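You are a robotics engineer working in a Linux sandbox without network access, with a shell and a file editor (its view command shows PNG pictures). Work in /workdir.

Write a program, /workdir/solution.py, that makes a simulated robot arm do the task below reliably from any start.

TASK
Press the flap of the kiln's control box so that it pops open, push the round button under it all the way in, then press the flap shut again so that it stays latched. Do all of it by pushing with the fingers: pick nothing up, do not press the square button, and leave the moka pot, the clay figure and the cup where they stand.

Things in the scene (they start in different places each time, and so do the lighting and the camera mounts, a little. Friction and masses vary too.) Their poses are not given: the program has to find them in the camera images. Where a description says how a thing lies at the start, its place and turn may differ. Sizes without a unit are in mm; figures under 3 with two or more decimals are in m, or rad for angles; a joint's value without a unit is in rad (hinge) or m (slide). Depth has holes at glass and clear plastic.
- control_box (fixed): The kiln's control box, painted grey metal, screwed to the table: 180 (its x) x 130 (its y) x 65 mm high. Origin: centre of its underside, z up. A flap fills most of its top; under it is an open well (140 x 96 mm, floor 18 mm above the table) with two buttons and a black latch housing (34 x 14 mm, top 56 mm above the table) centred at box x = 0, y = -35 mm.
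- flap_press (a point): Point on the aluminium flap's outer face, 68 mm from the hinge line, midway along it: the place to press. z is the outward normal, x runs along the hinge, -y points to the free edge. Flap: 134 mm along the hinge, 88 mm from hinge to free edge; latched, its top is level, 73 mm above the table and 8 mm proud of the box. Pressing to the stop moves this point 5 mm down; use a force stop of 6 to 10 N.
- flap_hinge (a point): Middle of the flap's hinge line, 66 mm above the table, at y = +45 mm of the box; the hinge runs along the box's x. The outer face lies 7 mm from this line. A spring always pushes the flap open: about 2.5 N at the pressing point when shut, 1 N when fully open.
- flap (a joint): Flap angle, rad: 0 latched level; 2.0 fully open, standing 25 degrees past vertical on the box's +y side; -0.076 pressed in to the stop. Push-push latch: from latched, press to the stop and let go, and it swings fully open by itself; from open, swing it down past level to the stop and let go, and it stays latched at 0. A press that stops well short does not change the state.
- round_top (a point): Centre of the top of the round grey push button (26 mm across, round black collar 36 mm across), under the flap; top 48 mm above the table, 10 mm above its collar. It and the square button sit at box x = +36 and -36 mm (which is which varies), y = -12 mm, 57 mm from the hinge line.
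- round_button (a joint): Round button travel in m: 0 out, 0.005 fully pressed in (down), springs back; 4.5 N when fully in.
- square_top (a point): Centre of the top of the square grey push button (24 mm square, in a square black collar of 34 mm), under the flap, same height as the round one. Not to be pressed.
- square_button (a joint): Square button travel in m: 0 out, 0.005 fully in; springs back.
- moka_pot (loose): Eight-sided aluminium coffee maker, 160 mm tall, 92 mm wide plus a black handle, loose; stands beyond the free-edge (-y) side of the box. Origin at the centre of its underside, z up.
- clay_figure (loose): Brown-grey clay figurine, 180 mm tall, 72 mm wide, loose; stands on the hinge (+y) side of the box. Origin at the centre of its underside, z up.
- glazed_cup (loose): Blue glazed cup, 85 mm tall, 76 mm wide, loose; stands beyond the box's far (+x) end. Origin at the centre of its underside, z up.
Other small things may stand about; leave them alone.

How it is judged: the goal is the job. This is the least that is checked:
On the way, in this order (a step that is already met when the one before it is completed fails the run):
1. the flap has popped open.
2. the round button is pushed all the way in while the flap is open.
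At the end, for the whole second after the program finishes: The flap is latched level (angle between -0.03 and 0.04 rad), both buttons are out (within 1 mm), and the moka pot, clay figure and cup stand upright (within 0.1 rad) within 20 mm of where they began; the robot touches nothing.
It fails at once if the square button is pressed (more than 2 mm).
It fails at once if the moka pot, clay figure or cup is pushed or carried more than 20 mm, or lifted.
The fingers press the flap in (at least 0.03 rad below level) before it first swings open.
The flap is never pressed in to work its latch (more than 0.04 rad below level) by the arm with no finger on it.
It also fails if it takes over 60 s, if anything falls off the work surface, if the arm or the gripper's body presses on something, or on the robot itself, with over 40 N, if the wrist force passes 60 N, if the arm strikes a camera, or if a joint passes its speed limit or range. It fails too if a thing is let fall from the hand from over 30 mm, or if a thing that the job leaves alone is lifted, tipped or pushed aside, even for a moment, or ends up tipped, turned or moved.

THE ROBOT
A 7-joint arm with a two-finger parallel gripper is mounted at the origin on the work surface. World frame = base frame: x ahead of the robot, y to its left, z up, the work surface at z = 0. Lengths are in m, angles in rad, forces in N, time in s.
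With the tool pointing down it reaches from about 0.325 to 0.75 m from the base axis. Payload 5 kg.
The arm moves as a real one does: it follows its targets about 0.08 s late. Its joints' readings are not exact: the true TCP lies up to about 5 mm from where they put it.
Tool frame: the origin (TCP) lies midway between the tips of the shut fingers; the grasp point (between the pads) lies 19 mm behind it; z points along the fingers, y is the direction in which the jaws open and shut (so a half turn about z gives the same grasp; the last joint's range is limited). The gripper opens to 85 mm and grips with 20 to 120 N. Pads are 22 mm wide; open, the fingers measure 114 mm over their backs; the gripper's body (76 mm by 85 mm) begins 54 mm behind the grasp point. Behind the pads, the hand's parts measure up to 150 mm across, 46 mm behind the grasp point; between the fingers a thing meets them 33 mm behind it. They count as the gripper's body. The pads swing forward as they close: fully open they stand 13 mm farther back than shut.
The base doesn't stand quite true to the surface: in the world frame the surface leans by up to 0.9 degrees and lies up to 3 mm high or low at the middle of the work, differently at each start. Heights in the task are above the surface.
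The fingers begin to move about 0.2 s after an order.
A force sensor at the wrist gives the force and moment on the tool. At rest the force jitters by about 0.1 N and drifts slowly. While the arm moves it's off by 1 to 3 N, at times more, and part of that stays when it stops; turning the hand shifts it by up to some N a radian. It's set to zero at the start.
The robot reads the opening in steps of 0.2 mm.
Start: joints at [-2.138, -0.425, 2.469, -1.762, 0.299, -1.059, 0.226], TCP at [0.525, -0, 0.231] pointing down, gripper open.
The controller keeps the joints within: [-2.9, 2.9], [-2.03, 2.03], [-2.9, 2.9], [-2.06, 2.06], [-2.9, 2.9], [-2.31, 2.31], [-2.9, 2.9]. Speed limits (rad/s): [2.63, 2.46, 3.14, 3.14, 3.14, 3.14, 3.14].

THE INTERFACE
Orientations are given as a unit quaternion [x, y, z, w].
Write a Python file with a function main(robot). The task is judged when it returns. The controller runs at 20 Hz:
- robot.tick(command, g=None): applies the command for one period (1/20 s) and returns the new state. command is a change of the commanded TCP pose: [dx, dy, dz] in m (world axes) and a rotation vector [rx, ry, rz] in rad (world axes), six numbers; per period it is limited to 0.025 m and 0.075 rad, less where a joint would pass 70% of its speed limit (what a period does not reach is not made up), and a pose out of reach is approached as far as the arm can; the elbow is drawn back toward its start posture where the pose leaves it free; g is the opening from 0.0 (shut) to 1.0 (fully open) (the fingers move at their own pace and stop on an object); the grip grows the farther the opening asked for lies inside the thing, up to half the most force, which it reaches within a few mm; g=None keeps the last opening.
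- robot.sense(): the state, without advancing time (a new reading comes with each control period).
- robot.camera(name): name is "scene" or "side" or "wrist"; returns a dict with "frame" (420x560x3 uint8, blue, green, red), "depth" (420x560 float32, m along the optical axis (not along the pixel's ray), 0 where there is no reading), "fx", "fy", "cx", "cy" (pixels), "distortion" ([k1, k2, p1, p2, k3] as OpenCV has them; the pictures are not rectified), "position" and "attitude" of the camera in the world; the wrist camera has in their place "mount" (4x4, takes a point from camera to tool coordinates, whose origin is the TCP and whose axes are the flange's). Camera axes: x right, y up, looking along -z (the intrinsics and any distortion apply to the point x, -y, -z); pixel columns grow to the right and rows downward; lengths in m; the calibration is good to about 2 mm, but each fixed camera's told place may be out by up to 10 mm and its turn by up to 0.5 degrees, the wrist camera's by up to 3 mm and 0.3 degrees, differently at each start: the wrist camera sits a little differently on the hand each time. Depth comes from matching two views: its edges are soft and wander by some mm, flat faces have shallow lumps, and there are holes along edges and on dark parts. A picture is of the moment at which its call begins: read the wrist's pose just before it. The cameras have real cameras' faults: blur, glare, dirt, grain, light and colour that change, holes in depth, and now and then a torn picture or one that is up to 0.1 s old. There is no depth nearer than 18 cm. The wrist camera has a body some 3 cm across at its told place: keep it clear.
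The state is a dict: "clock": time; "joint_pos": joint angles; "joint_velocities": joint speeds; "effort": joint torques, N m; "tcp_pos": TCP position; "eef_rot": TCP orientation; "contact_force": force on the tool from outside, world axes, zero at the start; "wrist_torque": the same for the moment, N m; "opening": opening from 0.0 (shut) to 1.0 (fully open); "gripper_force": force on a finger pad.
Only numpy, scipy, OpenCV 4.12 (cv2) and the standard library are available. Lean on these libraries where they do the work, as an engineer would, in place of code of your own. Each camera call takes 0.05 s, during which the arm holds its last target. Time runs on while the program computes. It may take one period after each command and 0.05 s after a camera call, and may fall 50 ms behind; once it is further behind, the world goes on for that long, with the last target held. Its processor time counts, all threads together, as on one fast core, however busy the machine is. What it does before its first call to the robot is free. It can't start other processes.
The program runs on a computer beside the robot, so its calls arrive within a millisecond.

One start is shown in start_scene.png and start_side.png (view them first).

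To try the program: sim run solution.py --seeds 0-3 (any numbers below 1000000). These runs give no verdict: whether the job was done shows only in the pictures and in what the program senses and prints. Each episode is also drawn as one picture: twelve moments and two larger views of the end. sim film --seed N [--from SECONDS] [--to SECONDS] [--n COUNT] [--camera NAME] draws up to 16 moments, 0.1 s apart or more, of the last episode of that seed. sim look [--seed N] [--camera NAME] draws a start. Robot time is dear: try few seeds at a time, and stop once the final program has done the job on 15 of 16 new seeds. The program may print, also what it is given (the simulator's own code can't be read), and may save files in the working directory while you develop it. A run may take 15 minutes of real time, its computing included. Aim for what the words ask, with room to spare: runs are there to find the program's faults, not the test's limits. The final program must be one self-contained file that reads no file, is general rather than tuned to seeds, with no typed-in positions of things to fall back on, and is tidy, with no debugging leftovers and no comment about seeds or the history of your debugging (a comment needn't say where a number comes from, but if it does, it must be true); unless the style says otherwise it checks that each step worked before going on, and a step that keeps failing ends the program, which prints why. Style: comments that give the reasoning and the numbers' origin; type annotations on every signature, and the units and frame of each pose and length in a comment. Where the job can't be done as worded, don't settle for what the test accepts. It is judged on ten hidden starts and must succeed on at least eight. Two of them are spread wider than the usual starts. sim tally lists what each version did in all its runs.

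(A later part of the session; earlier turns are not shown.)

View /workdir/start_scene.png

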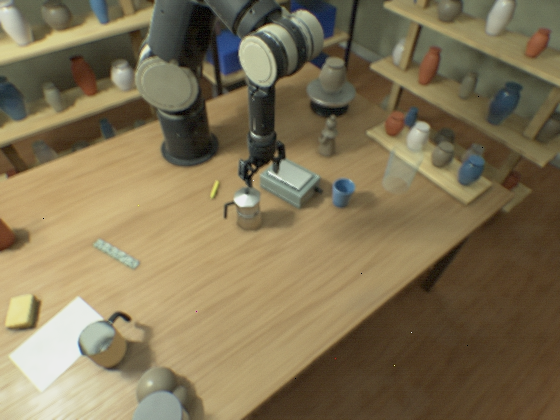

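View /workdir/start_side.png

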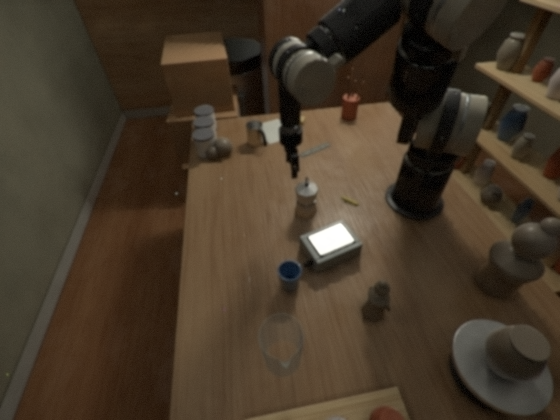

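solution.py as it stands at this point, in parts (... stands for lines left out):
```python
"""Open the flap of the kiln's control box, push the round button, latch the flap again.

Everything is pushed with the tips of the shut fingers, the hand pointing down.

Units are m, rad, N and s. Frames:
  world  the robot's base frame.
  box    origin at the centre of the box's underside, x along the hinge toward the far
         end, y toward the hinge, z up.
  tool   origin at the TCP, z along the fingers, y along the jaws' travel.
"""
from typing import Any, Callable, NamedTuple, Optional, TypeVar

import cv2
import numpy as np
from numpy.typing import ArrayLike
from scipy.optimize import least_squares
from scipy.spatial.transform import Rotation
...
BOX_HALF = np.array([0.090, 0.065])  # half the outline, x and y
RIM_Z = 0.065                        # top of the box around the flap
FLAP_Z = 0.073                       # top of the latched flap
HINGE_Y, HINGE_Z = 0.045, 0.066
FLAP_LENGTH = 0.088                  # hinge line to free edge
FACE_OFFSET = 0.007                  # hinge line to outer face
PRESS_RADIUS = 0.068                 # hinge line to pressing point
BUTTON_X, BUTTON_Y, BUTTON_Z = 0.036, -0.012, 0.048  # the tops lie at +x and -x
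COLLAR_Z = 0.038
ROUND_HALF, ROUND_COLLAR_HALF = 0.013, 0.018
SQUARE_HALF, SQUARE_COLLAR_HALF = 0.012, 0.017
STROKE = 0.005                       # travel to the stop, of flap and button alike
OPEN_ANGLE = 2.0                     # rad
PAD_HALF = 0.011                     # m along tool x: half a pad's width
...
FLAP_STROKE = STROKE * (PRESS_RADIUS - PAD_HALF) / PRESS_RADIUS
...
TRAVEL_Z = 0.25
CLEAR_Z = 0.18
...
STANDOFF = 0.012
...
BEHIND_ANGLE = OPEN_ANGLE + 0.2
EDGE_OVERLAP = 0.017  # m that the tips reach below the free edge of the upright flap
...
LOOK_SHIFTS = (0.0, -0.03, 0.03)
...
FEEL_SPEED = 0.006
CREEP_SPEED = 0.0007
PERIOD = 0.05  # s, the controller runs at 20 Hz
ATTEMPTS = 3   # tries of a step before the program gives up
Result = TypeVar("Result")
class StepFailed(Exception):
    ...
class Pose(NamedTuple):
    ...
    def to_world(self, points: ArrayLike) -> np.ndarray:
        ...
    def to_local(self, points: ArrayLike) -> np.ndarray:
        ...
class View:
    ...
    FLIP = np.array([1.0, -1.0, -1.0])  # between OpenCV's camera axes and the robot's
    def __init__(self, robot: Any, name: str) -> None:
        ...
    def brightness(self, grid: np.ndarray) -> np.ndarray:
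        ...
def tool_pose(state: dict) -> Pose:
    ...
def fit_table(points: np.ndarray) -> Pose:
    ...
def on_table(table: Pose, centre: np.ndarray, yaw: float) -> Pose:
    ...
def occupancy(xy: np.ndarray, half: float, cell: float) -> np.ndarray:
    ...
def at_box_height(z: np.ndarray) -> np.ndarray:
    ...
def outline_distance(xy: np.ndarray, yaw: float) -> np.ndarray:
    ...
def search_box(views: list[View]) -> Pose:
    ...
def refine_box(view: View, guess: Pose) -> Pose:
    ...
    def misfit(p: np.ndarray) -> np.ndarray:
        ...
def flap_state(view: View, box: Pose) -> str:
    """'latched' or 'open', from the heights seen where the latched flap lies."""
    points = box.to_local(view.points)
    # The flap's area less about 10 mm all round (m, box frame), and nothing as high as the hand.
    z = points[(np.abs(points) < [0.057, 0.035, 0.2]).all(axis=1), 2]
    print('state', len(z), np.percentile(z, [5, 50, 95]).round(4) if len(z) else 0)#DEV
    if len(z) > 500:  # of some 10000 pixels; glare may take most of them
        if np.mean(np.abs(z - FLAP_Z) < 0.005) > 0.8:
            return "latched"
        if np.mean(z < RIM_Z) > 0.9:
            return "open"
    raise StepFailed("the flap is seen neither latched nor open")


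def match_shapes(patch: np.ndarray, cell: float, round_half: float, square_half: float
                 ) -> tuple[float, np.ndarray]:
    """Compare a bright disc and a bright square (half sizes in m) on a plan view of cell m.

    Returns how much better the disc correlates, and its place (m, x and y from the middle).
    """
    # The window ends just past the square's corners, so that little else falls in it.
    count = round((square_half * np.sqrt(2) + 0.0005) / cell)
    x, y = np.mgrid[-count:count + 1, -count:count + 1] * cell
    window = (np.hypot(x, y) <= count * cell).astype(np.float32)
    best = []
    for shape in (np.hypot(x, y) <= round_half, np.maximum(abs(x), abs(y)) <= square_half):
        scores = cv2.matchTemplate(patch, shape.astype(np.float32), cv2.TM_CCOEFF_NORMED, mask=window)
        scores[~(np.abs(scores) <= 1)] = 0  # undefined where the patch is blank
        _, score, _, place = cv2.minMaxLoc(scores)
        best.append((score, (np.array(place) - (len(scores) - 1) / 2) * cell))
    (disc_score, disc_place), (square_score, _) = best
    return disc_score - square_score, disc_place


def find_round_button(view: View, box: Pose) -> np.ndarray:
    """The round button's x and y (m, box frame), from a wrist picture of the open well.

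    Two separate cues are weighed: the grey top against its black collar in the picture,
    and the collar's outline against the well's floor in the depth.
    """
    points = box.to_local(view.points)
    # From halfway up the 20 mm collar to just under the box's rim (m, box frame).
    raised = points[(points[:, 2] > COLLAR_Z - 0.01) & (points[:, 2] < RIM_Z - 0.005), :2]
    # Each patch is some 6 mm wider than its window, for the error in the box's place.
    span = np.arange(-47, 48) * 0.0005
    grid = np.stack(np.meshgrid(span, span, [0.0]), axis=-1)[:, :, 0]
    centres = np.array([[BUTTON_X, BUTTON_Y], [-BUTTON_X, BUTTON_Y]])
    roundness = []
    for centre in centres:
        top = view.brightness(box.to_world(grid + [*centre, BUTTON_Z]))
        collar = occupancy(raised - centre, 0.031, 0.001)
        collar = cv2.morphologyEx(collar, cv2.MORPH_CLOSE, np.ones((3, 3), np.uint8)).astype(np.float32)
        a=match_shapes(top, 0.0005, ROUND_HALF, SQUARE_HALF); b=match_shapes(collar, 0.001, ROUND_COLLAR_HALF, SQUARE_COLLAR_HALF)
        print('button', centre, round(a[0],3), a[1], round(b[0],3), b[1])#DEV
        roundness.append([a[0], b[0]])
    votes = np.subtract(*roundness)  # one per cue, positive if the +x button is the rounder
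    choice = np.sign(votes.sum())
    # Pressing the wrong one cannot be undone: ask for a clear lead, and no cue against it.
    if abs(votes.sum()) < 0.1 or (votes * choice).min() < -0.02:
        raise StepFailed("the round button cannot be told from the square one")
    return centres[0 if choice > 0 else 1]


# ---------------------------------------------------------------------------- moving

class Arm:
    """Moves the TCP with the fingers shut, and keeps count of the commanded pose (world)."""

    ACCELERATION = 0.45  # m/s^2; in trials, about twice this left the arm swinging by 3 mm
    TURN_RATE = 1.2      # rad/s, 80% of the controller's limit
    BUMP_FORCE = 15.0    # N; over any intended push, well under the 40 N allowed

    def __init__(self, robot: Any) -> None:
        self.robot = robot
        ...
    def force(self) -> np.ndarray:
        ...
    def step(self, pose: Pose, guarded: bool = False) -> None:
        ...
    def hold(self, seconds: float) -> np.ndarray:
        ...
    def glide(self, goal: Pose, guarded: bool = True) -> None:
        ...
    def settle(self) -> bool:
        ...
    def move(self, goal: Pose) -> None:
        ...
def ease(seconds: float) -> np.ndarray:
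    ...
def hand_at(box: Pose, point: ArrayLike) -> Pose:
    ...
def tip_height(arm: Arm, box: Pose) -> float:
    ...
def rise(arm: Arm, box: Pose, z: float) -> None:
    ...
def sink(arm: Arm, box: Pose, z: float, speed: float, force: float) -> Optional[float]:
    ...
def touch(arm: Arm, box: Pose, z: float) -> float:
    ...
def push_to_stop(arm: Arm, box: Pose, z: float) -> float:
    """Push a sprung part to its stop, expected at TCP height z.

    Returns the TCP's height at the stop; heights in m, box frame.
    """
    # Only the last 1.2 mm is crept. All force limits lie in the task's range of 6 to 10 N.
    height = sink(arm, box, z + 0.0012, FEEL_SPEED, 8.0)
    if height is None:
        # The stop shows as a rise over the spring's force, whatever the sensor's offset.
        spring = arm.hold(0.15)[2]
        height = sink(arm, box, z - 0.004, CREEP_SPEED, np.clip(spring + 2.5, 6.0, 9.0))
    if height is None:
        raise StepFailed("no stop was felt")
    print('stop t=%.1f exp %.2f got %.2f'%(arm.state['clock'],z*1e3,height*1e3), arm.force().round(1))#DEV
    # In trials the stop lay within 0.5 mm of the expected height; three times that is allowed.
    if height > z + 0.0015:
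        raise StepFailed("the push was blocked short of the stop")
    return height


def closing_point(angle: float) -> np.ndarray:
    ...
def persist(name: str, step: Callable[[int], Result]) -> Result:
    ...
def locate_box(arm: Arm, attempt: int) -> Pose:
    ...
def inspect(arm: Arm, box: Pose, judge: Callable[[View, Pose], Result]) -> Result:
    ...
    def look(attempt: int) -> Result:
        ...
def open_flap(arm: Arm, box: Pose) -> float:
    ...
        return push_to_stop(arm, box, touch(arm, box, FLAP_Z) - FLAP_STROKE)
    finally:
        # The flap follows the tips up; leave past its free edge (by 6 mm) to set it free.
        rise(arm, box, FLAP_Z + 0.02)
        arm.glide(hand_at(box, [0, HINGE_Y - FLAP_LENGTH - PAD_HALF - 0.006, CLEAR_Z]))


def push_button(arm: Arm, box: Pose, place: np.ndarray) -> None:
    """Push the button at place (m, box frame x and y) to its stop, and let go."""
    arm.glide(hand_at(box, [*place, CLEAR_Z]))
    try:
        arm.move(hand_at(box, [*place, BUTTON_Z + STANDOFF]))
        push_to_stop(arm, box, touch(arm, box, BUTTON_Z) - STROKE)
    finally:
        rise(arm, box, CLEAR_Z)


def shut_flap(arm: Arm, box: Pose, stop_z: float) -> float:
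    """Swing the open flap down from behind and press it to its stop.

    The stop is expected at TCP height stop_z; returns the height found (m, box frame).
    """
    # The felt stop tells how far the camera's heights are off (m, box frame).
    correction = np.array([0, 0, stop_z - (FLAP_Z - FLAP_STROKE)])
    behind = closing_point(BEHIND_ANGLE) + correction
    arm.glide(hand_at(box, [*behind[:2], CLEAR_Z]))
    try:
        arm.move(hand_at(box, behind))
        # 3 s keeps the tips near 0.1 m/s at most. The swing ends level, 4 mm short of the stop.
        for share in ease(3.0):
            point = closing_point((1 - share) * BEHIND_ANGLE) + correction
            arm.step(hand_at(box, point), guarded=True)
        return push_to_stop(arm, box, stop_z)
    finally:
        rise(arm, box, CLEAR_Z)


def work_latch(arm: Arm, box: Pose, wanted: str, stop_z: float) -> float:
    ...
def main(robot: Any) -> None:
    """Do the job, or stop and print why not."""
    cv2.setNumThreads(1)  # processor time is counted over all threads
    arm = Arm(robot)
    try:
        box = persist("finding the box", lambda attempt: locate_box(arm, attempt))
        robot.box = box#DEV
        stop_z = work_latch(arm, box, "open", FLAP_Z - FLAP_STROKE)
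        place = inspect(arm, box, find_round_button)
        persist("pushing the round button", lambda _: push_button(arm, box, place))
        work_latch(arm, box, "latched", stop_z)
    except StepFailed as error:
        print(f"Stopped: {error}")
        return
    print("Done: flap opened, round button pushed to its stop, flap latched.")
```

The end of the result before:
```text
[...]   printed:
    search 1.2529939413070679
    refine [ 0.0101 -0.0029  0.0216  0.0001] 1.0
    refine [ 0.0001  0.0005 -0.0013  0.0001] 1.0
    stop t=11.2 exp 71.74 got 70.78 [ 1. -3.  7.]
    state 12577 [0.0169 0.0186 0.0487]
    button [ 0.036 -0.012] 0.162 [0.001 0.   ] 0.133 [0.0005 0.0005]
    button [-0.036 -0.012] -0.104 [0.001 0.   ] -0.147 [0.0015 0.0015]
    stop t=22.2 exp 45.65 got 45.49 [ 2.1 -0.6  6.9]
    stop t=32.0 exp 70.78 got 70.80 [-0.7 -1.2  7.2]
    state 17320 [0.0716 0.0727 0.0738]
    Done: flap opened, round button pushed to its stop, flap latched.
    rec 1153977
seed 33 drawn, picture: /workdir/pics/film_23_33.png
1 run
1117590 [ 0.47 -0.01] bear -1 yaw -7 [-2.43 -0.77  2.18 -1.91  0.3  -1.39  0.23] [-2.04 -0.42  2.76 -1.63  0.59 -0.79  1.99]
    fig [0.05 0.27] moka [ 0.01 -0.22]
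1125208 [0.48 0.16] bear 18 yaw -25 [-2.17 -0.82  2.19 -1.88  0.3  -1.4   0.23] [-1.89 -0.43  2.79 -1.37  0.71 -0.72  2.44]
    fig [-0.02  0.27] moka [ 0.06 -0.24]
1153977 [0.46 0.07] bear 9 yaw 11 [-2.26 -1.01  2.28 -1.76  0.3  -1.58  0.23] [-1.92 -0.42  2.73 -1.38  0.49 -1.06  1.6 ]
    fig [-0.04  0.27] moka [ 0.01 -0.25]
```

```bash
cd /workdir; sim film --seed 33 --from 21 --to 28.5 --n 4 --camera side; sim film --seed 33 --from 21 --to 28.5 --n 4 --camera wrist
```

View /workdir/pics/film_22_30.png

```text
picture: /workdir/pics/part_2_33.png
picture: /workdir/pics/part_3_33.png
```

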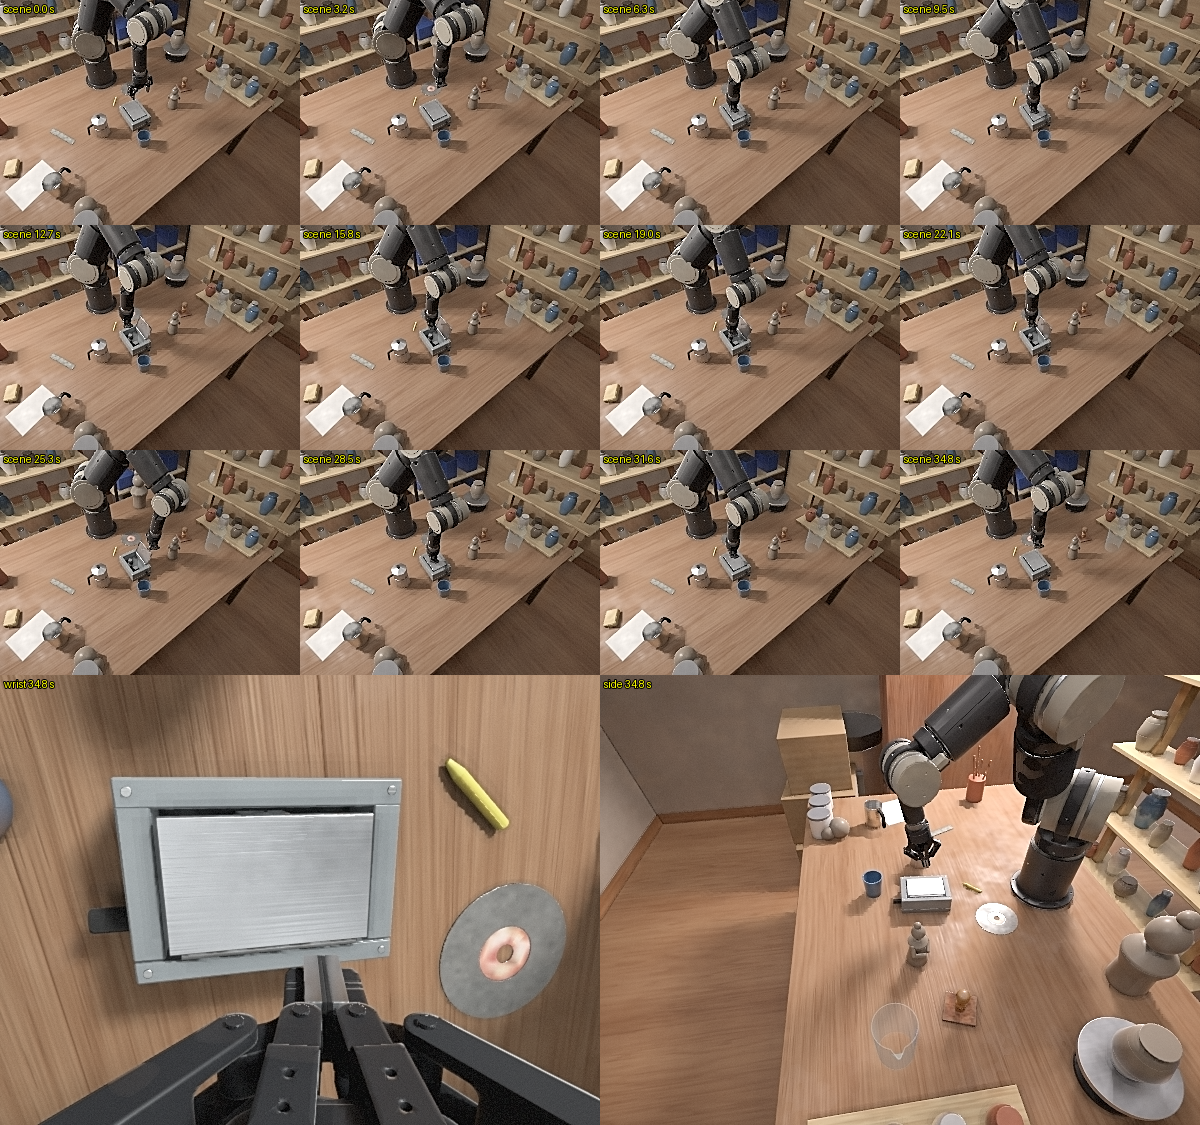

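```bash
cd /workdir; python3 -c "
import cv2,numpy as np
a=np.vstack([cv2.imread('pics/part_%d_33.png'%i) for i in (2,3)]); print(a.shape); cv2.imwrite('a.png',a)"
```

View /workdir/a.png

```text
(1800, 1200, 3)
```

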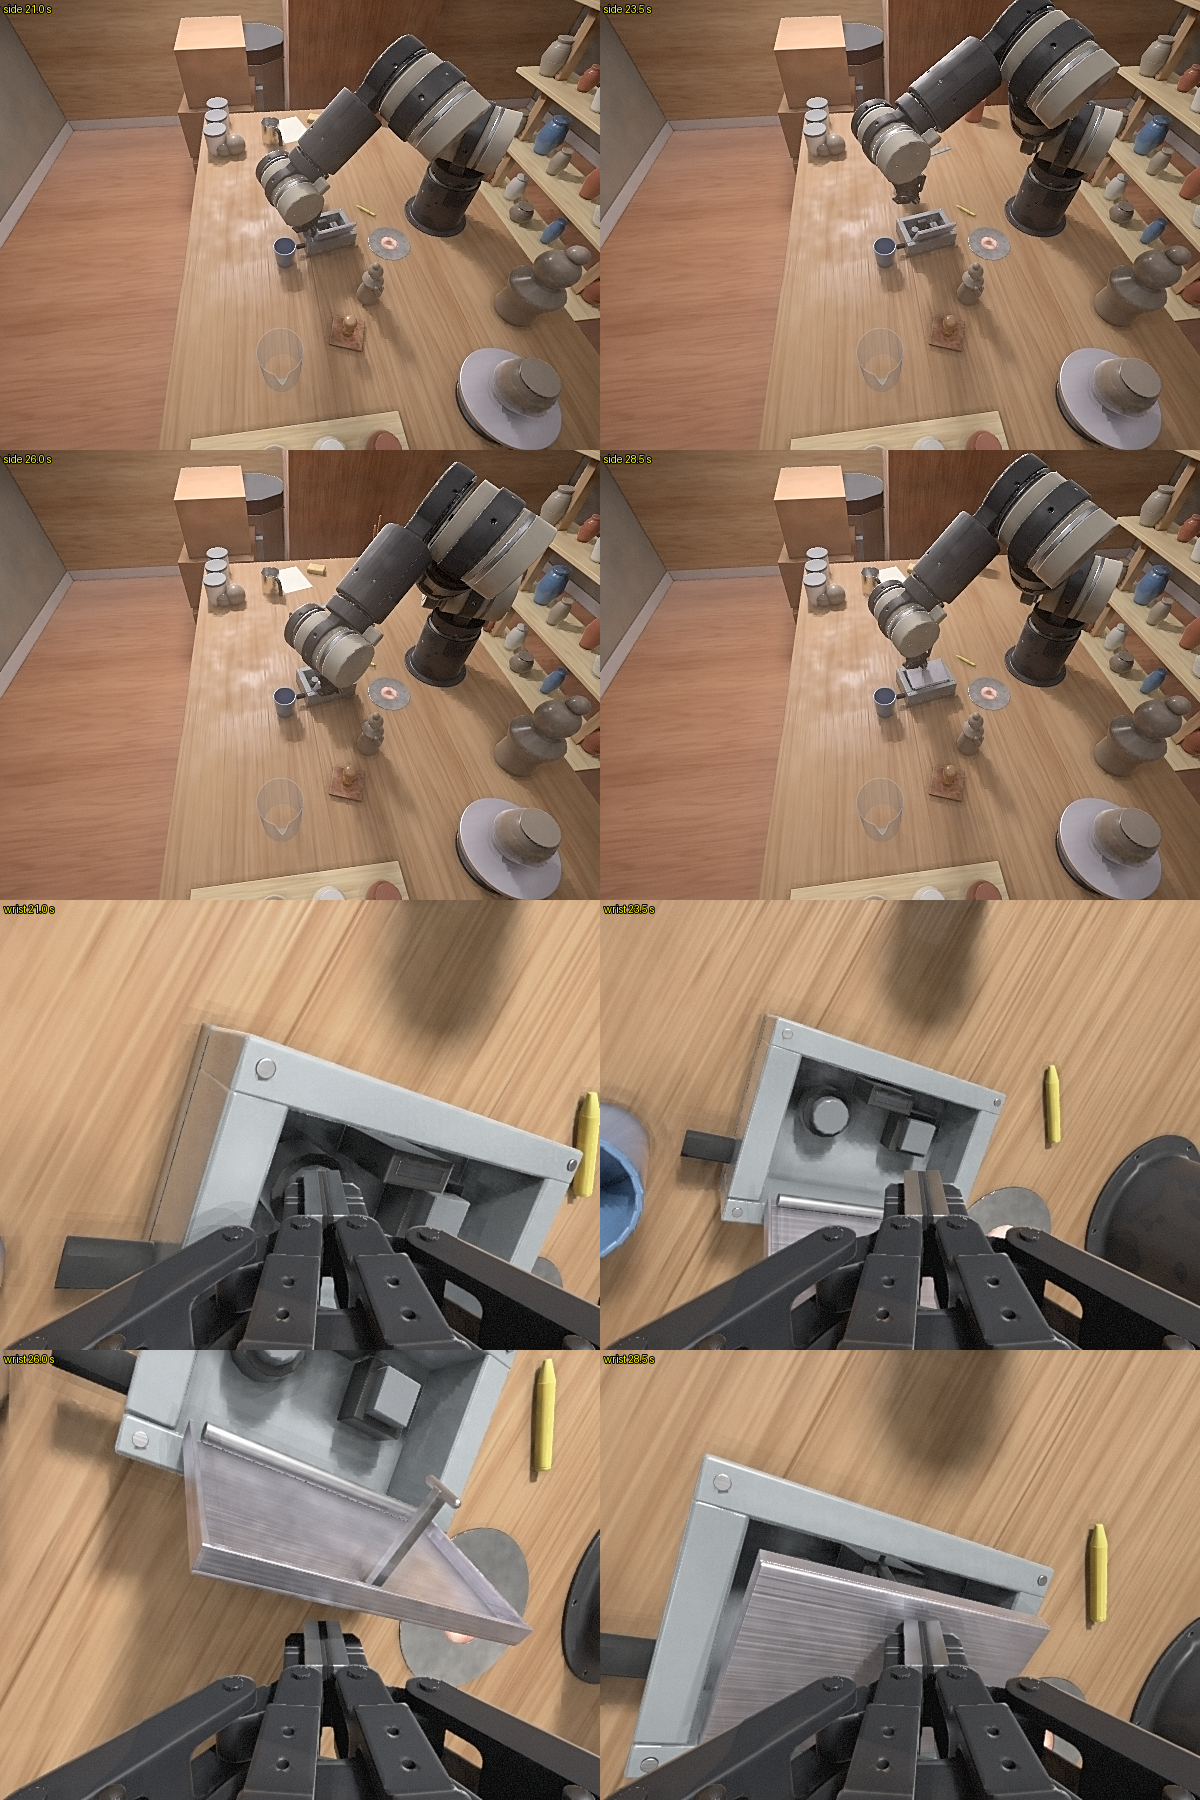

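```bash
cd /workdir; python3 - <<'E'
s=open('solution.py').read()
s=''.join(l for l in s.splitlines(True) if '#DEV' not in l)
def rep(a,b):
    global s
    assert s.count(a)==1,a
    s=s.replace(a,b)
a=s.index('def match_shapes'); b=s.index('# ---------------------------------------------------------------------------- moving')
s=s[:a]+'''def roundness(patch: np.ndarray, cell: float, round_half: float, square_half: float) -> float:
    """How much better a bright disc than a bright square correlates with a plan view.

    The plan view's cell and the shapes' half sizes are in m; its axes are the box's.
    """
    # The window ends just past the square's corners, so that little else falls in it.
    count = round((square_half * np.sqrt(2) + 0.0005) / cell)
    x, y = np.mgrid[-count:count + 1, -count:count + 1] * cell
    window = (np.hypot(x, y) <= count * cell).astype(np.float32)
    best = []
    for shape in (np.hypot(x, y) <= round_half, np.maximum(abs(x), abs(y)) <= square_half):
        scores = cv2.matchTemplate(patch, shape.astype(np.float32), cv2.TM_CCOEFF_NORMED, mask=window)
        best.append(scores[np.abs(scores) <= 1].max(initial=0))  # a blank patch gives no number
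    return best[0] - best[1]


def find_round_button(view: View, box: Pose) -> np.ndarray:
    """The round button's x and y (m, box frame), from a wrist picture of the open well.

    Two separate cues are weighed: the grey top against its black collar in the picture,
    and the collar's outline against the well's floor in the depth.
    """
    points = box.to_local(view.points)
    # From halfway up the 20 mm collar to just under the box's rim (m, box frame).
    raised = points[(points[:, 2] > COLLAR_Z - 0.01) & (points[:, 2] < RIM_Z - 0.005), :2]
    # Each patch reaches some 6 mm past its window, for the error in the box's place.
    top_cell, collar_cell = 0.0005, 0.001  # m
    span = np.arange(-47, 48) * top_cell
    grid = np.stack(np.meshgrid(span, span, [0.0]), axis=-1)[:, :, 0]
    centres = np.array([[BUTTON_X, BUTTON_Y], [-BUTTON_X, BUTTON_Y]])
    cues = []
    for centre in centres:
        top = view.brightness(box.to_world(grid + [*centre, BUTTON_Z]))
        collar = occupancy(raised - centre, 0.031, collar_cell).astype(np.float32)
        collar = cv2.morphologyEx(collar, cv2.MORPH_CLOSE, np.ones((3, 3), np.uint8))
        cues.append([roundness(top, top_cell, ROUND_HALF, SQUARE_HALF),
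                     roundness(collar, collar_cell, ROUND_COLLAR_HALF, SQUARE_COLLAR_HALF)])
    votes = np.subtract(*cues)  # one per cue, positive if the +x button is the rounder
    choice = np.sign(votes.sum())
    # Pressing the wrong one cannot be undone: ask for a clear lead (in trials it was
    # about 0.5), and for no cue against it.
    if abs(votes.sum()) < 0.15 or (votes * choice).min() < -0.02:
        raise StepFailed("the round button cannot be told from the square one")
    return centres[0 if choice > 0 else 1]


'''+s[b:]
rep('''        push_to_stop(arm, box, touch(arm, box, BUTTON_Z) - STROKE)
    finally:
        rise(arm, box, CLEAR_Z)
''','''        top_z = touch(arm, box, BUTTON_Z)
        return top_z - push_to_stop(arm, box, top_z - STROKE)
    finally:
        rise(arm, box, CLEAR_Z)
''')
rep('''place: np.ndarray) -> None:
    """Push the button at place (m, box frame x and y) to its stop, and let go."""''','''place: np.ndarray) -> float:
    """Push the button at place (m, box frame x and y) to its stop; returns its travel (m)."""''')
rep('''        persist("pushing''','''        travel = persist("pushing''')
rep('''print("Done: flap opened, round button pushed to its stop, flap latched.")''','''print(f"Done: flap opened, round button pushed {travel * 1000:.1f} mm to its stop, flap latched.")''')
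rep("# In trials the stop lay within 0.5 mm of the expected height; three times that is allowed.","# In trials the stop lay within 1 mm of the expected height.")
rep("the hand pointing down.","the hand pointing down or nearly so.")
rep('''  tool   origin at the TCP, z along the fingers, y along the jaws' travel.
''','''  tool   origin at the TCP, z along the fingers, y along the jaws' travel.
An argument named box is always the box frame's pose in the world.
''')
rep("# m/s^2; in trials, about twice this left the arm swinging by 3 mm","# m/s^2; in trials, brisker moves left the arm swinging by 3 mm")
rep("# 3 s keeps the tips near 0.1 m/s at most.","# 3 s keeps the tips under 0.1 m/s.")
rep("# of some 10000 pixels;","# of over 10000 pixels;")
open('solution.py','w').write(s)
f=s+'''
_p=push_to_stop; _n=[0]
def push_to_stop(arm,box,z):
    _n[0]+=1
    if _n[0] in (1,4): raise StepFailed("injected")
    return _p(arm,box,z)
'''
open('force.py','w').write(f)
E
sim run force.py --seeds 28; cat solution.py
```

```text
seed 28: ran (52.08 s, 0.07 s of it while the program computed)
  peaks (forces smoothed over 0.04 s; joint_speed as a share of its limit): {'wrist_N': 8.22, 'joint_speed': 0.35}
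  printed:
    Try 1 did not leave the flap open: injected
    Try 1 did not leave the flap latched: injected
    Done: flap opened, round button pushed 5.0 mm to its stop, flap latched.
seed 28 drawn, picture: /workdir/pics/film_24_28.png
1 run
"""Open the flap of the kiln's control box, push the round button, latch the flap again.

Everything is pushed with the tips of the shut fingers, the hand pointing down or nearly so.

Units are m, rad, N and s. Frames:
  world  the robot's base frame.
  box    origin at the centre of the box's underside, x along the hinge toward the far
         end, y toward the hinge, z up.
  tool   origin at the TCP, z along the fingers, y along the jaws' travel.
An argument named box is always the box frame's pose in the world.
"""
from typing import Any, Callable, NamedTuple, Optional, TypeVar

import cv2
import numpy as np
from numpy.typing import ArrayLike
from scipy.optimize import least_squares
from scipy.spatial.transform import Rotation

# Sizes from the task description (m, box frame).
BOX_HALF = np.array([0.090, 0.065])  # half the outline, x and y
RIM_Z = 0.065                        # top of the box around the flap
FLAP_Z = 0.073                       # top of the latched flap
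HINGE_Y, HINGE_Z = 0.045, 0.066
FLAP_LENGTH = 0.088                  # hinge line to free edge
FACE_OFFSET = 0.007                  # hinge line to outer face
PRESS_RADIUS = 0.068                 # hinge line to pressing point
BUTTON_X, BUTTON_Y, BUTTON_Z = 0.036, -0.012, 0.048  # the tops lie at +x and -x
COLLAR_Z = 0.038
ROUND_HALF, ROUND_COLLAR_HALF = 0.013, 0.018
SQUARE_HALF, SQUARE_COLLAR_HALF = 0.012, 0.017
STROKE = 0.005                       # travel to the stop, of flap and button alike
OPEN_ANGLE = 2.0                     # rad
PAD_HALF = 0.011                     # m along tool x: half a pad's width
# The pressed flap tilts away under the tips, which then bear on their edge nearer the hinge.
FLAP_STROKE = STROKE * (PRESS_RADIUS - PAD_HALF) / PRESS_RADIUS

# TCP heights (m, box frame). The first is 70 mm over the tallest thing, the 180 mm figure,
# and lets the wrist camera see the whole box. The second, used only over the box, is 26 mm
# over the highest point of the flap's swing.
TRAVEL_Z = 0.25
CLEAR_Z = 0.18
# Pushes start this far (m) over a face: 5 mm for the TCP's error, 3 mm for the camera's,
# and 4 mm for the corner of the tips, which hangs below the TCP when the hand leans.
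STANDOFF = 0.012
# Shutting starts at this flap angle (rad), which leaves 14 mm between fingers and open flap.
BEHIND_ANGLE = OPEN_ANGLE + 0.2
EDGE_OVERLAP = 0.017  # m that the tips reach below the free edge of the upright flap
# A repeated look is moved along box x by this (m), to get away from glare or dirt on the lens.
LOOK_SHIFTS = (0.0, -0.03, 0.03)

# Speeds of pushing (m/s). On a hard stop the arm was measured to be some 40 N/mm stiff, and it
# runs on for about 0.1 s, so a stop is met at a creep, which overshoots by about 3 N.
FEEL_SPEED = 0.006
CREEP_SPEED = 0.0007

PERIOD = 0.05  # s, the controller runs at 20 Hz
ATTEMPTS = 3   # tries of a step before the program gives up

Result = TypeVar("Result")


class StepFailed(Exception):
    """A step did not work; the message says why."""


class Pose(NamedTuple):
    """A frame in the world: its origin (m, world) and the turn from its axes to the world's."""
    pos: np.ndarray
    rot: Rotation

    def to_world(self, points: ArrayLike) -> np.ndarray:
        """Points (m) from this frame to the world."""
        return np.asarray(points) @ self.rot.as_matrix().T + self.pos

    def to_local(self, points: ArrayLike) -> np.ndarray:
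        """Points (m) from the world to this frame."""
        return (np.asarray(points) - self.pos) @ self.rot.as_matrix()


# ---------------------------------------------------------------------------- seeing

class View:
    """One picture, with its camera's pose and its depth as points (m, world)."""

    FLIP = np.array([1.0, -1.0, -1.0])  # between OpenCV's camera axes and the robot's

    def __init__(self, robot: Any, name: str) -> None:
        state = robot.sense()
        shot = robot.camera(name)
        if name == "wrist":
            tool = tool_pose(state)
            mount = np.asarray(shot["mount"])
            self.pose = Pose(tool.to_world(mount[:3, 3]),
                             tool.rot * Rotation.from_matrix(mount[:3, :3]))
        else:
            self.pose = Pose(np.asarray(shot["position"]), Rotation.from_quat(shot["attitude"]))
        self.matrix = np.array([[shot["fx"], 0, shot["cx"]], [0, shot["fy"], shot["cy"]], [0, 0, 1]])
        self.distortion = np.asarray(shot["distortion"], float)
        self.grey = cv2.cvtColor(shot["frame"], cv2.COLOR_BGR2GRAY).astype(np.float32)
        rows, cols = np.nonzero(shot["depth"] > 0)
        self.points = np.empty((0, 3))
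        if len(rows):
            pixels = np.column_stack([cols, rows]).astype(np.float32)[:, None]
            rays = cv2.undistortPoints(pixels, self.matrix, self.distortion)[:, 0]
            rays = np.column_stack([rays, np.ones(len(rays))]) * self.FLIP
            self.points = self.pose.to_world(rays * shot["depth"][rows, cols, None])

    def brightness(self, grid: np.ndarray) -> np.ndarray:
        """The picture's grey levels at an H x W x 3 grid of points (m, world)."""
        local = self.pose.to_local(grid.reshape(-1, 3)) * self.FLIP
        pixels, _ = cv2.projectPoints(local, np.zeros(3), np.zeros(3), self.matrix, self.distortion)
        pixels = pixels.reshape(*grid.shape[:2], 2).astype(np.float32)
        return cv2.remap(self.grey, pixels, None, cv2.INTER_LINEAR)


def tool_pose(state: dict) -> Pose:
    """The measured tool frame in the world."""
    return Pose(np.array(state["tcp_pos"]), Rotation.from_quat(state["eef_rot"]))


def fit_table(points: np.ndarray) -> Pose:
    """A frame lying in the table, as near the world frame as can be; points in m, world.

    Each picture gets its own, which takes out the base's lean and the camera's error.
    """
    # Only the table within the arm's reach (0.75 m) and a little beyond is of interest.
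    points = points[::11]
    points = points[np.hypot(points[:, 0], points[:, 1]) < 0.9]
    design = np.column_stack([points[:, :2], np.ones(len(points))])
    plane = np.zeros(3)
    # The first band (m) holds the worst camera error but not the 65 mm high box.
    for band in (0.04, 0.02, 0.01, 0.005):
        near = np.abs(points[:, 2] - design @ plane) < band
        if near.sum() < 200:
            raise StepFailed("the table is not seen in the depth picture")
        plane = np.linalg.lstsq(design[near], points[near, 2], rcond=None)[0]
    return Pose(np.array([0, 0, plane[2]]), Rotation.from_rotvec([plane[1], -plane[0], 0]))


def on_table(table: Pose, centre: np.ndarray, yaw: float) -> Pose:
    """The world pose of a frame standing at centre (m, table frame x and y), turned by yaw (rad)."""
    return Pose(table.to_world([*centre, 0.0]), table.rot * Rotation.from_euler("z", yaw))


def occupancy(xy: np.ndarray, half: float, cell: float) -> np.ndarray:
    """A 0/1 grid, indexed [y, x], of the cells that hold a point; it spans +-half (all in m)."""
    size = round(2 * half / cell)
    index = np.floor((xy + half) / cell).astype(int)
    index = index[((index >= 0) & (index < size)).all(axis=1)]
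    grid = np.zeros((size, size), np.uint8)
    grid[index[:, 1], index[:, 0]] = 1
    return grid


def at_box_height(z: np.ndarray) -> np.ndarray:
    """Which heights (m over the table) fit the box's top, allowing 10 mm for depth noise."""
    return (z > RIM_Z - 0.01) & (z < FLAP_Z + 0.01)


def outline_distance(xy: np.ndarray, yaw: float) -> np.ndarray:
    """How far (m) points, given from the box's centre, lie outside its outline turned by yaw."""
    c, s = np.cos(yaw), np.sin(yaw)
    return (np.abs(xy @ np.array([[c, -s], [s, c]])) - BOX_HALF).max(axis=-1)


def search_box(views: list[View]) -> Pose:
    """The box frame in the world, to some 20 mm: the best match to its top in a plan view."""
    half, cell = 0.9, 0.006  # m; a cell holds about two pixels of a fixed camera
    top, low = [], []
    for view in views:
        table = fit_table(view.points)
        points = table.to_local(view.points)
        top.append(occupancy(points[at_box_height(points[:, 2]), :2], half, cell))
        low.append(occupancy(points[np.abs(points[:, 2]) < 0.02, :2], half, cell))
    # +1 at the box's height, -1 on bare table, 0 where glare or the arm hides the place.
    plan = np.max(top, axis=0).astype(np.float32) - np.max(low, axis=0)
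    reach = np.arange(-26, 27) * cell  # m, covers the box's half diagonal and the ring below
    offsets = np.stack(np.meshgrid(reach, reach), axis=-1)
    matches = []
    for yaw in np.radians(np.arange(0, 180, 5)):
        distance = outline_distance(offsets, yaw)
        inside = distance < 0
        ring = (distance > 0.005) & (distance < 0.03)  # m; tells the box from wider things
        kernel = inside / inside.sum() - 0.5 * ring / ring.sum()
        _, score, _, place = cv2.minMaxLoc(cv2.filter2D(plan, -1, kernel.astype(np.float32)))
        matches.append((score, place, yaw))
    score, place, yaw = max(matches)
    if score < 0.6:  # a perfect match scores 1.5
        raise StepFailed("nothing on the table looks like the control box")
    centre = (np.array(place) + 0.5) * cell - half
    # The outline is the same after a half turn; the box's +x end is the one far from the base.
    if centre @ [np.cos(yaw), np.sin(yaw)] < 0:
        yaw -= np.pi
    return on_table(table, centre, yaw)


def refine_box(view: View, guess: Pose) -> Pose:
    """The box frame in the world, from its outline in a wrist picture taken above the guess."""
    half, cell = 0.16, 0.001  # m; a cell is about one pixel from the travelling height
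    table = fit_table(view.points)
    heading = (table.rot.inv() * guess.rot).as_rotvec()[2]
    guess = on_table(table, table.to_local(guess.pos)[:2], heading)
    points = guess.to_local(view.points)
    mask = occupancy(points[at_box_height(points[:, 2]), :2], half, cell)
    # Fill the gaps between pixels, then drop stray points along the edges.
    for operation in (cv2.MORPH_CLOSE, cv2.MORPH_OPEN):
        mask = cv2.morphologyEx(mask, operation, np.ones((5, 5), np.uint8))
    contours, _ = cv2.findContours(mask, cv2.RETR_EXTERNAL, cv2.CHAIN_APPROX_NONE)
    if not contours:
        raise StepFailed("the wrist camera does not see the box")
    outline = (max(contours, key=cv2.contourArea)[:, 0] + 0.5) * cell - half

    def misfit(p: np.ndarray) -> np.ndarray:
        """p: shift x, y (m, guessed box frame), turn (rad), swelling of the soft edges (m)."""
        return outline_distance(outline - p[:2], p[2]) - p[3]

    middle = (outline.min(axis=0) + outline.max(axis=0)) / 2
    fit = least_squares(misfit, [*middle, 0, 0], loss="soft_l1", f_scale=0.001, x_scale=[1, 1, 10, 1])
    # Depth edges wander by some mm; 4 mm is allowed for that.
    if np.mean(np.abs(fit.fun) < 0.004) < 0.7 or abs(fit.x[3]) > 0.004:
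        raise StepFailed("the outline seen by the wrist camera does not fit the box")
    return on_table(guess, fit.x[:2], fit.x[2])


def flap_state(view: View, box: Pose) -> str:
    """'latched' or 'open', from the heights seen where the latched flap lies."""
    points = box.to_local(view.points)
    # The flap's area less about 10 mm all round (m, box frame), and nothing as high as the hand.
    z = points[(np.abs(points) < [0.057, 0.035, 0.2]).all(axis=1), 2]
    if len(z) > 500:  # of over 10000 pixels; glare may take most of them
        if np.mean(np.abs(z - FLAP_Z) < 0.005) > 0.8:
            return "latched"
        if np.mean(z < RIM_Z) > 0.9:
            return "open"
    raise StepFailed("the flap is seen neither latched nor open")


def roundness(patch: np.ndarray, cell: float, round_half: float, square_half: float) -> float:
    """How much better a bright disc than a bright square correlates with a plan view.

    The plan view's cell and the shapes' half sizes are in m; its axes are the box's.
    """
    # The window ends just past the square's corners, so that little else falls in it.
    count = round((square_half * np.sqrt(2) + 0.0005) / cell)
    x, y = np.mgrid[-count:count + 1, -count:count + 1] * cell
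    window = (np.hypot(x, y) <= count * cell).astype(np.float32)
    best = []
    for shape in (np.hypot(x, y) <= round_half, np.maximum(abs(x), abs(y)) <= square_half):
        scores = cv2.matchTemplate(patch, shape.astype(np.float32), cv2.TM_CCOEFF_NORMED, mask=window)
        best.append(scores[np.abs(scores) <= 1].max(initial=0))  # a blank patch gives no number
    return best[0] - best[1]


def find_round_button(view: View, box: Pose) -> np.ndarray:
    """The round button's x and y (m, box frame), from a wrist picture of the open well.

    Two separate cues are weighed: the grey top against its black collar in the picture,
    and the collar's outline against the well's floor in the depth.
    """
    points = box.to_local(view.points)
    # From halfway up the 20 mm collar to just under the box's rim (m, box frame).
    raised = points[(points[:, 2] > COLLAR_Z - 0.01) & (points[:, 2] < RIM_Z - 0.005), :2]
    # Each patch reaches some 6 mm past its window, for the error in the box's place.
    top_cell, collar_cell = 0.0005, 0.001  # m
    span = np.arange(-47, 48) * top_cell
    grid = np.stack(np.meshgrid(span, span, [0.0]), axis=-1)[:, :, 0]
    centres = np.array([[BUTTON_X, BUTTON_Y], [-BUTTON_X, BUTTON_Y]])
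    cues = []
    for centre in centres:
        top = view.brightness(box.to_world(grid + [*centre, BUTTON_Z]))
        collar = occupancy(raised - centre, 0.031, collar_cell).astype(np.float32)
        collar = cv2.morphologyEx(collar, cv2.MORPH_CLOSE, np.ones((3, 3), np.uint8))
        cues.append([roundness(top, top_cell, ROUND_HALF, SQUARE_HALF),
                     roundness(collar, collar_cell, ROUND_COLLAR_HALF, SQUARE_COLLAR_HALF)])
    votes = np.subtract(*cues)  # one per cue, positive if the +x button is the rounder
    choice = np.sign(votes.sum())
    # Pressing the wrong one cannot be undone: ask for a clear lead (in trials it was
    # about 0.5), and for no cue against it.
    if abs(votes.sum()) < 0.15 or (votes * choice).min() < -0.02:
        raise StepFailed("the round button cannot be told from the square one")
    return centres[0 if choice > 0 else 1]


# ---------------------------------------------------------------------------- moving

class Arm:
    """Moves the TCP with the fingers shut, and keeps count of the commanded pose (world)."""

    ACCELERATION = 0.45  # m/s^2; in trials, brisker moves left the arm swinging by 3 mm
    TURN_RATE = 1.2      # rad/s, 80% of the controller's limit
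    BUMP_FORCE = 15.0    # N; over any intended push, well under the 40 N allowed

    def __init__(self, robot: Any) -> None:
        self.robot = robot
        self.state = robot.sense()
        self.target = tool_pose(self.state)
        self.force_zero = np.zeros(3)  # N, world

    def force(self) -> np.ndarray:
        """The force on the tool (N, world) since it was last zeroed."""
        return self.state["contact_force"] - self.force_zero

    def step(self, pose: Pose, guarded: bool = False) -> None:
        """Command a tool pose (world) for one period; if guarded, fail on a bump."""
        turn = (pose.rot * self.target.rot.inv()).as_rotvec()
        self.state = self.robot.tick([*(pose.pos - self.target.pos), *turn], 0.0)
        self.target = pose
        if guarded and np.linalg.norm(self.force()) > self.BUMP_FORCE:
            raise StepFailed("the hand met something on its way")

    def hold(self, seconds: float) -> np.ndarray:
        """Stand still; returns the mean force meanwhile (N, world)."""
        forces = []
        for _ in range(round(seconds / PERIOD)):
            self.step(self.target)
            forces.append(self.force())
        return np.mean(forces, axis=0)

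    def glide(self, goal: Pose, guarded: bool = True) -> None:
        """Go straight to a tool pose (world), easing in and out."""
        start = self.target
        shift = goal.pos - start.pos
        turn = (goal.rot * start.rot.inv()).as_rotvec()
        # The times at which a cosine ramp just reaches the acceleration and the turn rate.
        seconds = max(np.pi * np.sqrt(np.linalg.norm(shift) / (2 * self.ACCELERATION)),
                      np.pi / 2 * np.linalg.norm(turn) / self.TURN_RATE, PERIOD)
        for share in ease(seconds):
            rot = Rotation.from_rotvec(share * turn) * start.rot
            self.step(Pose(start.pos + share * shift, rot), guarded)

    def settle(self) -> bool:
        """Wait, 1.5 s at most, for the arm to stop swinging; True if it then is at its target."""
        track = []
        for _ in range(round(1.5 / PERIOD)):
            self.step(self.target)
            track.append(self.state["tcp_pos"])
            if len(track) >= 6 and np.ptp(track[-6:], axis=0).max() < 0.0008:  # m, over 0.25 s
                break
        here = tool_pose(self.state)
        # The TCP sits up to some 2 mm off while the controller draws the elbow back.
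        return (np.linalg.norm(here.pos - self.target.pos) < 0.003
                and (here.rot.inv() * self.target.rot).magnitude() < 0.02)

    def move(self, goal: Pose) -> None:
        """Go through free air to a tool pose (world), come to rest there and zero the force."""
        for _ in range(ATTEMPTS):
            self.glide(goal)
            if self.settle():
                # Moving and turning leave the force off by some N.
                self.force_zero = self.force_zero + self.hold(0.15)
                return
            # The controller drops what a period does not reach, so count anew from here.
            self.target = tool_pose(self.state)
        raise StepFailed(f"the arm cannot reach {np.round(goal.pos, 3)}")


def ease(seconds: float) -> np.ndarray:
    """The share of a motion done after each period, along a cosine ramp."""
    count = int(np.ceil(seconds / PERIOD))
    return (1 - np.cos(np.pi * np.arange(1, count + 1) / count)) / 2


def hand_at(box: Pose, point: ArrayLike) -> Pose:
    """The tool pose (world) with the TCP at point (m, box frame).

    The jaws lie along the hinge, so the hand's wide parts (150 mm) point neither at the open
    flap nor at the figure or the moka pot. The camera, on tool +x, is on the free-edge side,
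    from where the open flap hides nothing.
    """
    tool_in_box = Rotation.from_matrix([[0, -1, 0], [-1, 0, 0], [0, 0, -1]])
    # The last joint reads about 1.9 rad plus the box's clockwise turn from its bearing, and
    # ends at 2.9. So the hand follows that turn up to 0.7 rad only, and stays askew beyond.
    clockwise = np.arctan2(box.pos[1], box.pos[0]) - box.rot.as_rotvec()[2]
    followed = min(clockwise, 0.7)
    skew = Rotation.from_euler("z", clockwise - followed)
    # With the wrist nearer to the base axis than about 0.47 m the elbow was seen to meet its
    # limit and swing down sideways. So for a near box the hand leans outward along the hinge,
    # by 0.42 rad at most, to keep the wrist (some 0.33 m up the hand) 0.51 m out even at the
    # job's nearest point (some 40 mm inside the box's centre).
    shortfall = 0.51 - (np.hypot(box.pos[0], box.pos[1]) - 0.04)
    lean = Rotation.from_euler("y", np.clip(shortfall / (0.33 * np.cos(followed)), 0.0, 0.42))
    return Pose(box.to_world(point), box.rot * skew * lean * tool_in_box)


def tip_height(arm: Arm, box: Pose) -> float:
    """The measured height of the TCP (m, box frame)."""
    return box.to_local(arm.state["tcp_pos"])[2]


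def rise(arm: Arm, box: Pose, z: float) -> None:
    """Lift the TCP straight up to at least height z (m, box frame)."""
    x, y, now = box.to_local(arm.target.pos)
    # Unguarded, as this is also the way out of a bump.
    arm.glide(Pose(box.to_world([x, y, max(z, now)]), arm.target.rot), guarded=False)


def sink(arm: Arm, box: Pose, z: float, speed: float, force: float) -> Optional[float]:
    """Lower the TCP at speed (m/s) until it is pushed back by force (N), or down to height z.

    Returns the height at which the force came, None if it did not; heights in m, box frame.
    """
    up = box.rot.apply([0, 0, 1])
    while box.to_local(arm.target.pos)[2] > z:
        arm.step(Pose(arm.target.pos - up * speed * PERIOD, arm.target.rot))
        height = tip_height(arm, box)
        # Motion alone can give a false force, so most of it has to last at rest.
        if arm.force()[2] > force and arm.hold(0.2)[2] > 0.85 * force:
            return height
    return None


def touch(arm: Arm, box: Pose, z: float) -> float:
    """Feel for a face expected at height z; returns the TCP's height on it (m, box frame)."""
    # 1 N is ten times the sensor's jitter and less than the flap's or the button's spring.
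    height = sink(arm, box, z - STANDOFF, FEEL_SPEED, 1.0)
    if height is None:
        raise StepFailed("the fingers felt nothing where the face should be")
    return height


def push_to_stop(arm: Arm, box: Pose, z: float) -> float:
    """Push a sprung part to its stop, expected at TCP height z.

    Returns the TCP's height at the stop; heights in m, box frame.
    """
    # Only the last 1.2 mm is crept. All force limits lie in the task's range of 6 to 10 N.
    height = sink(arm, box, z + 0.0012, FEEL_SPEED, 8.0)
    if height is None:
        # The stop shows as a rise over the spring's force, whatever the sensor's offset.
        spring = arm.hold(0.15)[2]
        height = sink(arm, box, z - 0.004, CREEP_SPEED, np.clip(spring + 2.5, 6.0, 9.0))
    if height is None:
        raise StepFailed("no stop was felt")
    # In trials the stop lay within 1 mm of the expected height.
    if height > z + 0.0015:
        raise StepFailed("the push was blocked short of the stop")
    return height


def closing_point(angle: float) -> np.ndarray:
    """Where the TCP is (m, box frame) when the fingers hold the flap at angle (rad)."""
    if angle > np.pi / 2:
        # The leaning flap's free edge rests on the side of the pads, about half their length
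        # above the tips. The tips rise a little faster than the edge does, so that friction
        # helps the flap along; a level push would tend to wedge it.
        radius = FLAP_LENGTH
        overlap = np.interp(angle, [np.pi / 2, BEHIND_ANGLE], [EDGE_OVERLAP, EDGE_OVERLAP + 0.005])
    else:
        # The tips' leading edge rests on the face, and slides out a little on the way down,
        # so that the TCP ends on the pressing point.
        radius = np.interp(angle, [0, np.pi / 2], [PRESS_RADIUS + PAD_HALF, FLAP_LENGTH - EDGE_OVERLAP])
        overlap = 0.0
    return np.array([0.0,
                     HINGE_Y - radius * np.cos(angle) + FACE_OFFSET * np.sin(angle) + PAD_HALF,
                     HINGE_Z + radius * np.sin(angle) + FACE_OFFSET * np.cos(angle) - overlap])


# ---------------------------------------------------------------------------- the job

def persist(name: str, step: Callable[[int], Result]) -> Result:
    """Run step(attempt number) until it works, ATTEMPTS times at most."""
    for attempt in range(ATTEMPTS):
        try:
            return step(attempt)
        except StepFailed as error:
            reason = f"{name}: {error}"
            print(f"Try {attempt + 1} failed at {reason}")
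    raise StepFailed(reason)


def locate_box(arm: Arm, attempt: int) -> Pose:
    """The box frame in the world: found with all cameras, then measured from above."""
    if attempt:
        # 80 mm higher the hand hides other places, and its camera sees more.
        arm.move(Pose(arm.target.pos + [0, 0, 0.08], arm.target.rot))
    box = search_box([View(arm.robot, name) for name in ("scene", "side", "wrist")])
    for look in range(4):
        # 33 mm toward the hinge puts the box in the middle of what the fingers leave in view.
        arm.move(hand_at(box, [LOOK_SHIFTS[attempt], 0.033, TRAVEL_Z]))
        previous, box = box, refine_box(View(arm.robot, "wrist"), box)
        # Two looks must agree (2 mm, 0.02 rad), as a single picture may be torn or stale.
        if (look and np.linalg.norm(box.pos - previous.pos) < 0.002
                and (box.rot.inv() * previous.rot).magnitude() < 0.02):
            return box
    raise StepFailed("the wrist pictures disagree on the box's place")


def inspect(arm: Arm, box: Pose, judge: Callable[[View, Pose], Result]) -> Result:
    """Look down on the box from close by, from other places too if judge cannot tell."""
    def look(attempt: int) -> Result:
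        # At this height, 10 mm toward the hinge keeps the whole well clear of the fingers.
        arm.move(hand_at(box, [LOOK_SHIFTS[attempt], 0.01, CLEAR_Z]))
        return judge(View(arm.robot, "wrist"), box)

    return persist("looking at the box", look)


def open_flap(arm: Arm, box: Pose) -> float:
    """Press the latched flap and let it pop; returns the TCP's height at its stop (m, box frame)."""
    arm.move(hand_at(box, [0, HINGE_Y - PRESS_RADIUS, FLAP_Z + STANDOFF]))
    try:
        return push_to_stop(arm, box, touch(arm, box, FLAP_Z) - FLAP_STROKE)
    finally:
        # The flap follows the tips up; leave past its free edge (by 6 mm) to set it free.
        rise(arm, box, FLAP_Z + 0.02)
        arm.glide(hand_at(box, [0, HINGE_Y - FLAP_LENGTH - PAD_HALF - 0.006, CLEAR_Z]))


def push_button(arm: Arm, box: Pose, place: np.ndarray) -> float:
    """Push the button at place (m, box frame x and y) to its stop; returns its travel (m)."""
    arm.glide(hand_at(box, [*place, CLEAR_Z]))
    try:
        arm.move(hand_at(box, [*place, BUTTON_Z + STANDOFF]))
        top_z = touch(arm, box, BUTTON_Z)
        return top_z - push_to_stop(arm, box, top_z - STROKE)
    finally:
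        rise(arm, box, CLEAR_Z)


def shut_flap(arm: Arm, box: Pose, stop_z: float) -> float:
    """Swing the open flap down from behind and press it to its stop.

    The stop is expected at TCP height stop_z; returns the height found (m, box frame).
    """
    # The felt stop tells how far the camera's heights are off (m, box frame).
    correction = np.array([0, 0, stop_z - (FLAP_Z - FLAP_STROKE)])
    behind = closing_point(BEHIND_ANGLE) + correction
    arm.glide(hand_at(box, [*behind[:2], CLEAR_Z]))
    try:
        arm.move(hand_at(box, behind))
        # 3 s keeps the tips under 0.1 m/s. The swing ends level, 4 mm short of the stop.
        for share in ease(3.0):
            point = closing_point((1 - share) * BEHIND_ANGLE) + correction
            arm.step(hand_at(box, point), guarded=True)
        return push_to_stop(arm, box, stop_z)
    finally:
        rise(arm, box, CLEAR_Z)


def work_latch(arm: Arm, box: Pose, wanted: str, stop_z: float) -> float:
    """Bring the flap to the wanted state, 'open' or 'latched'.

    Every full press toggles the latch, so the camera alone decides whether to press again.
    Takes and returns the best known TCP height at the flap's stop (m, box frame).
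    """
    for attempt in range(ATTEMPTS):
        reason = "the latch did not switch"
        try:
            stop_z = open_flap(arm, box) if wanted == "open" else shut_flap(arm, box, stop_z)
        except StepFailed as error:
            reason = str(error)
        if inspect(arm, box, flap_state) == wanted:
            return stop_z
        print(f"Try {attempt + 1} did not leave the flap {wanted}: {reason}")
    raise StepFailed(f"the flap is not {wanted}: {reason}")


def main(robot: Any) -> None:
    """Do the job, or stop and print why not."""
    cv2.setNumThreads(1)  # processor time is counted over all threads
    arm = Arm(robot)
    try:
        box = persist("finding the box", lambda attempt: locate_box(arm, attempt))
        stop_z = work_latch(arm, box, "open", FLAP_Z - FLAP_STROKE)
        place = inspect(arm, box, find_round_button)
        travel = persist("pushing the round button", lambda _: push_button(arm, box, place))
        work_latch(arm, box, "latched", stop_z)
    except StepFailed as error:
        print(f"Stopped: {error}")
        return
    print(f"Done: flap opened, round button pushed {travel * 1000:.1f} mm to its stop, flap latched.")
```

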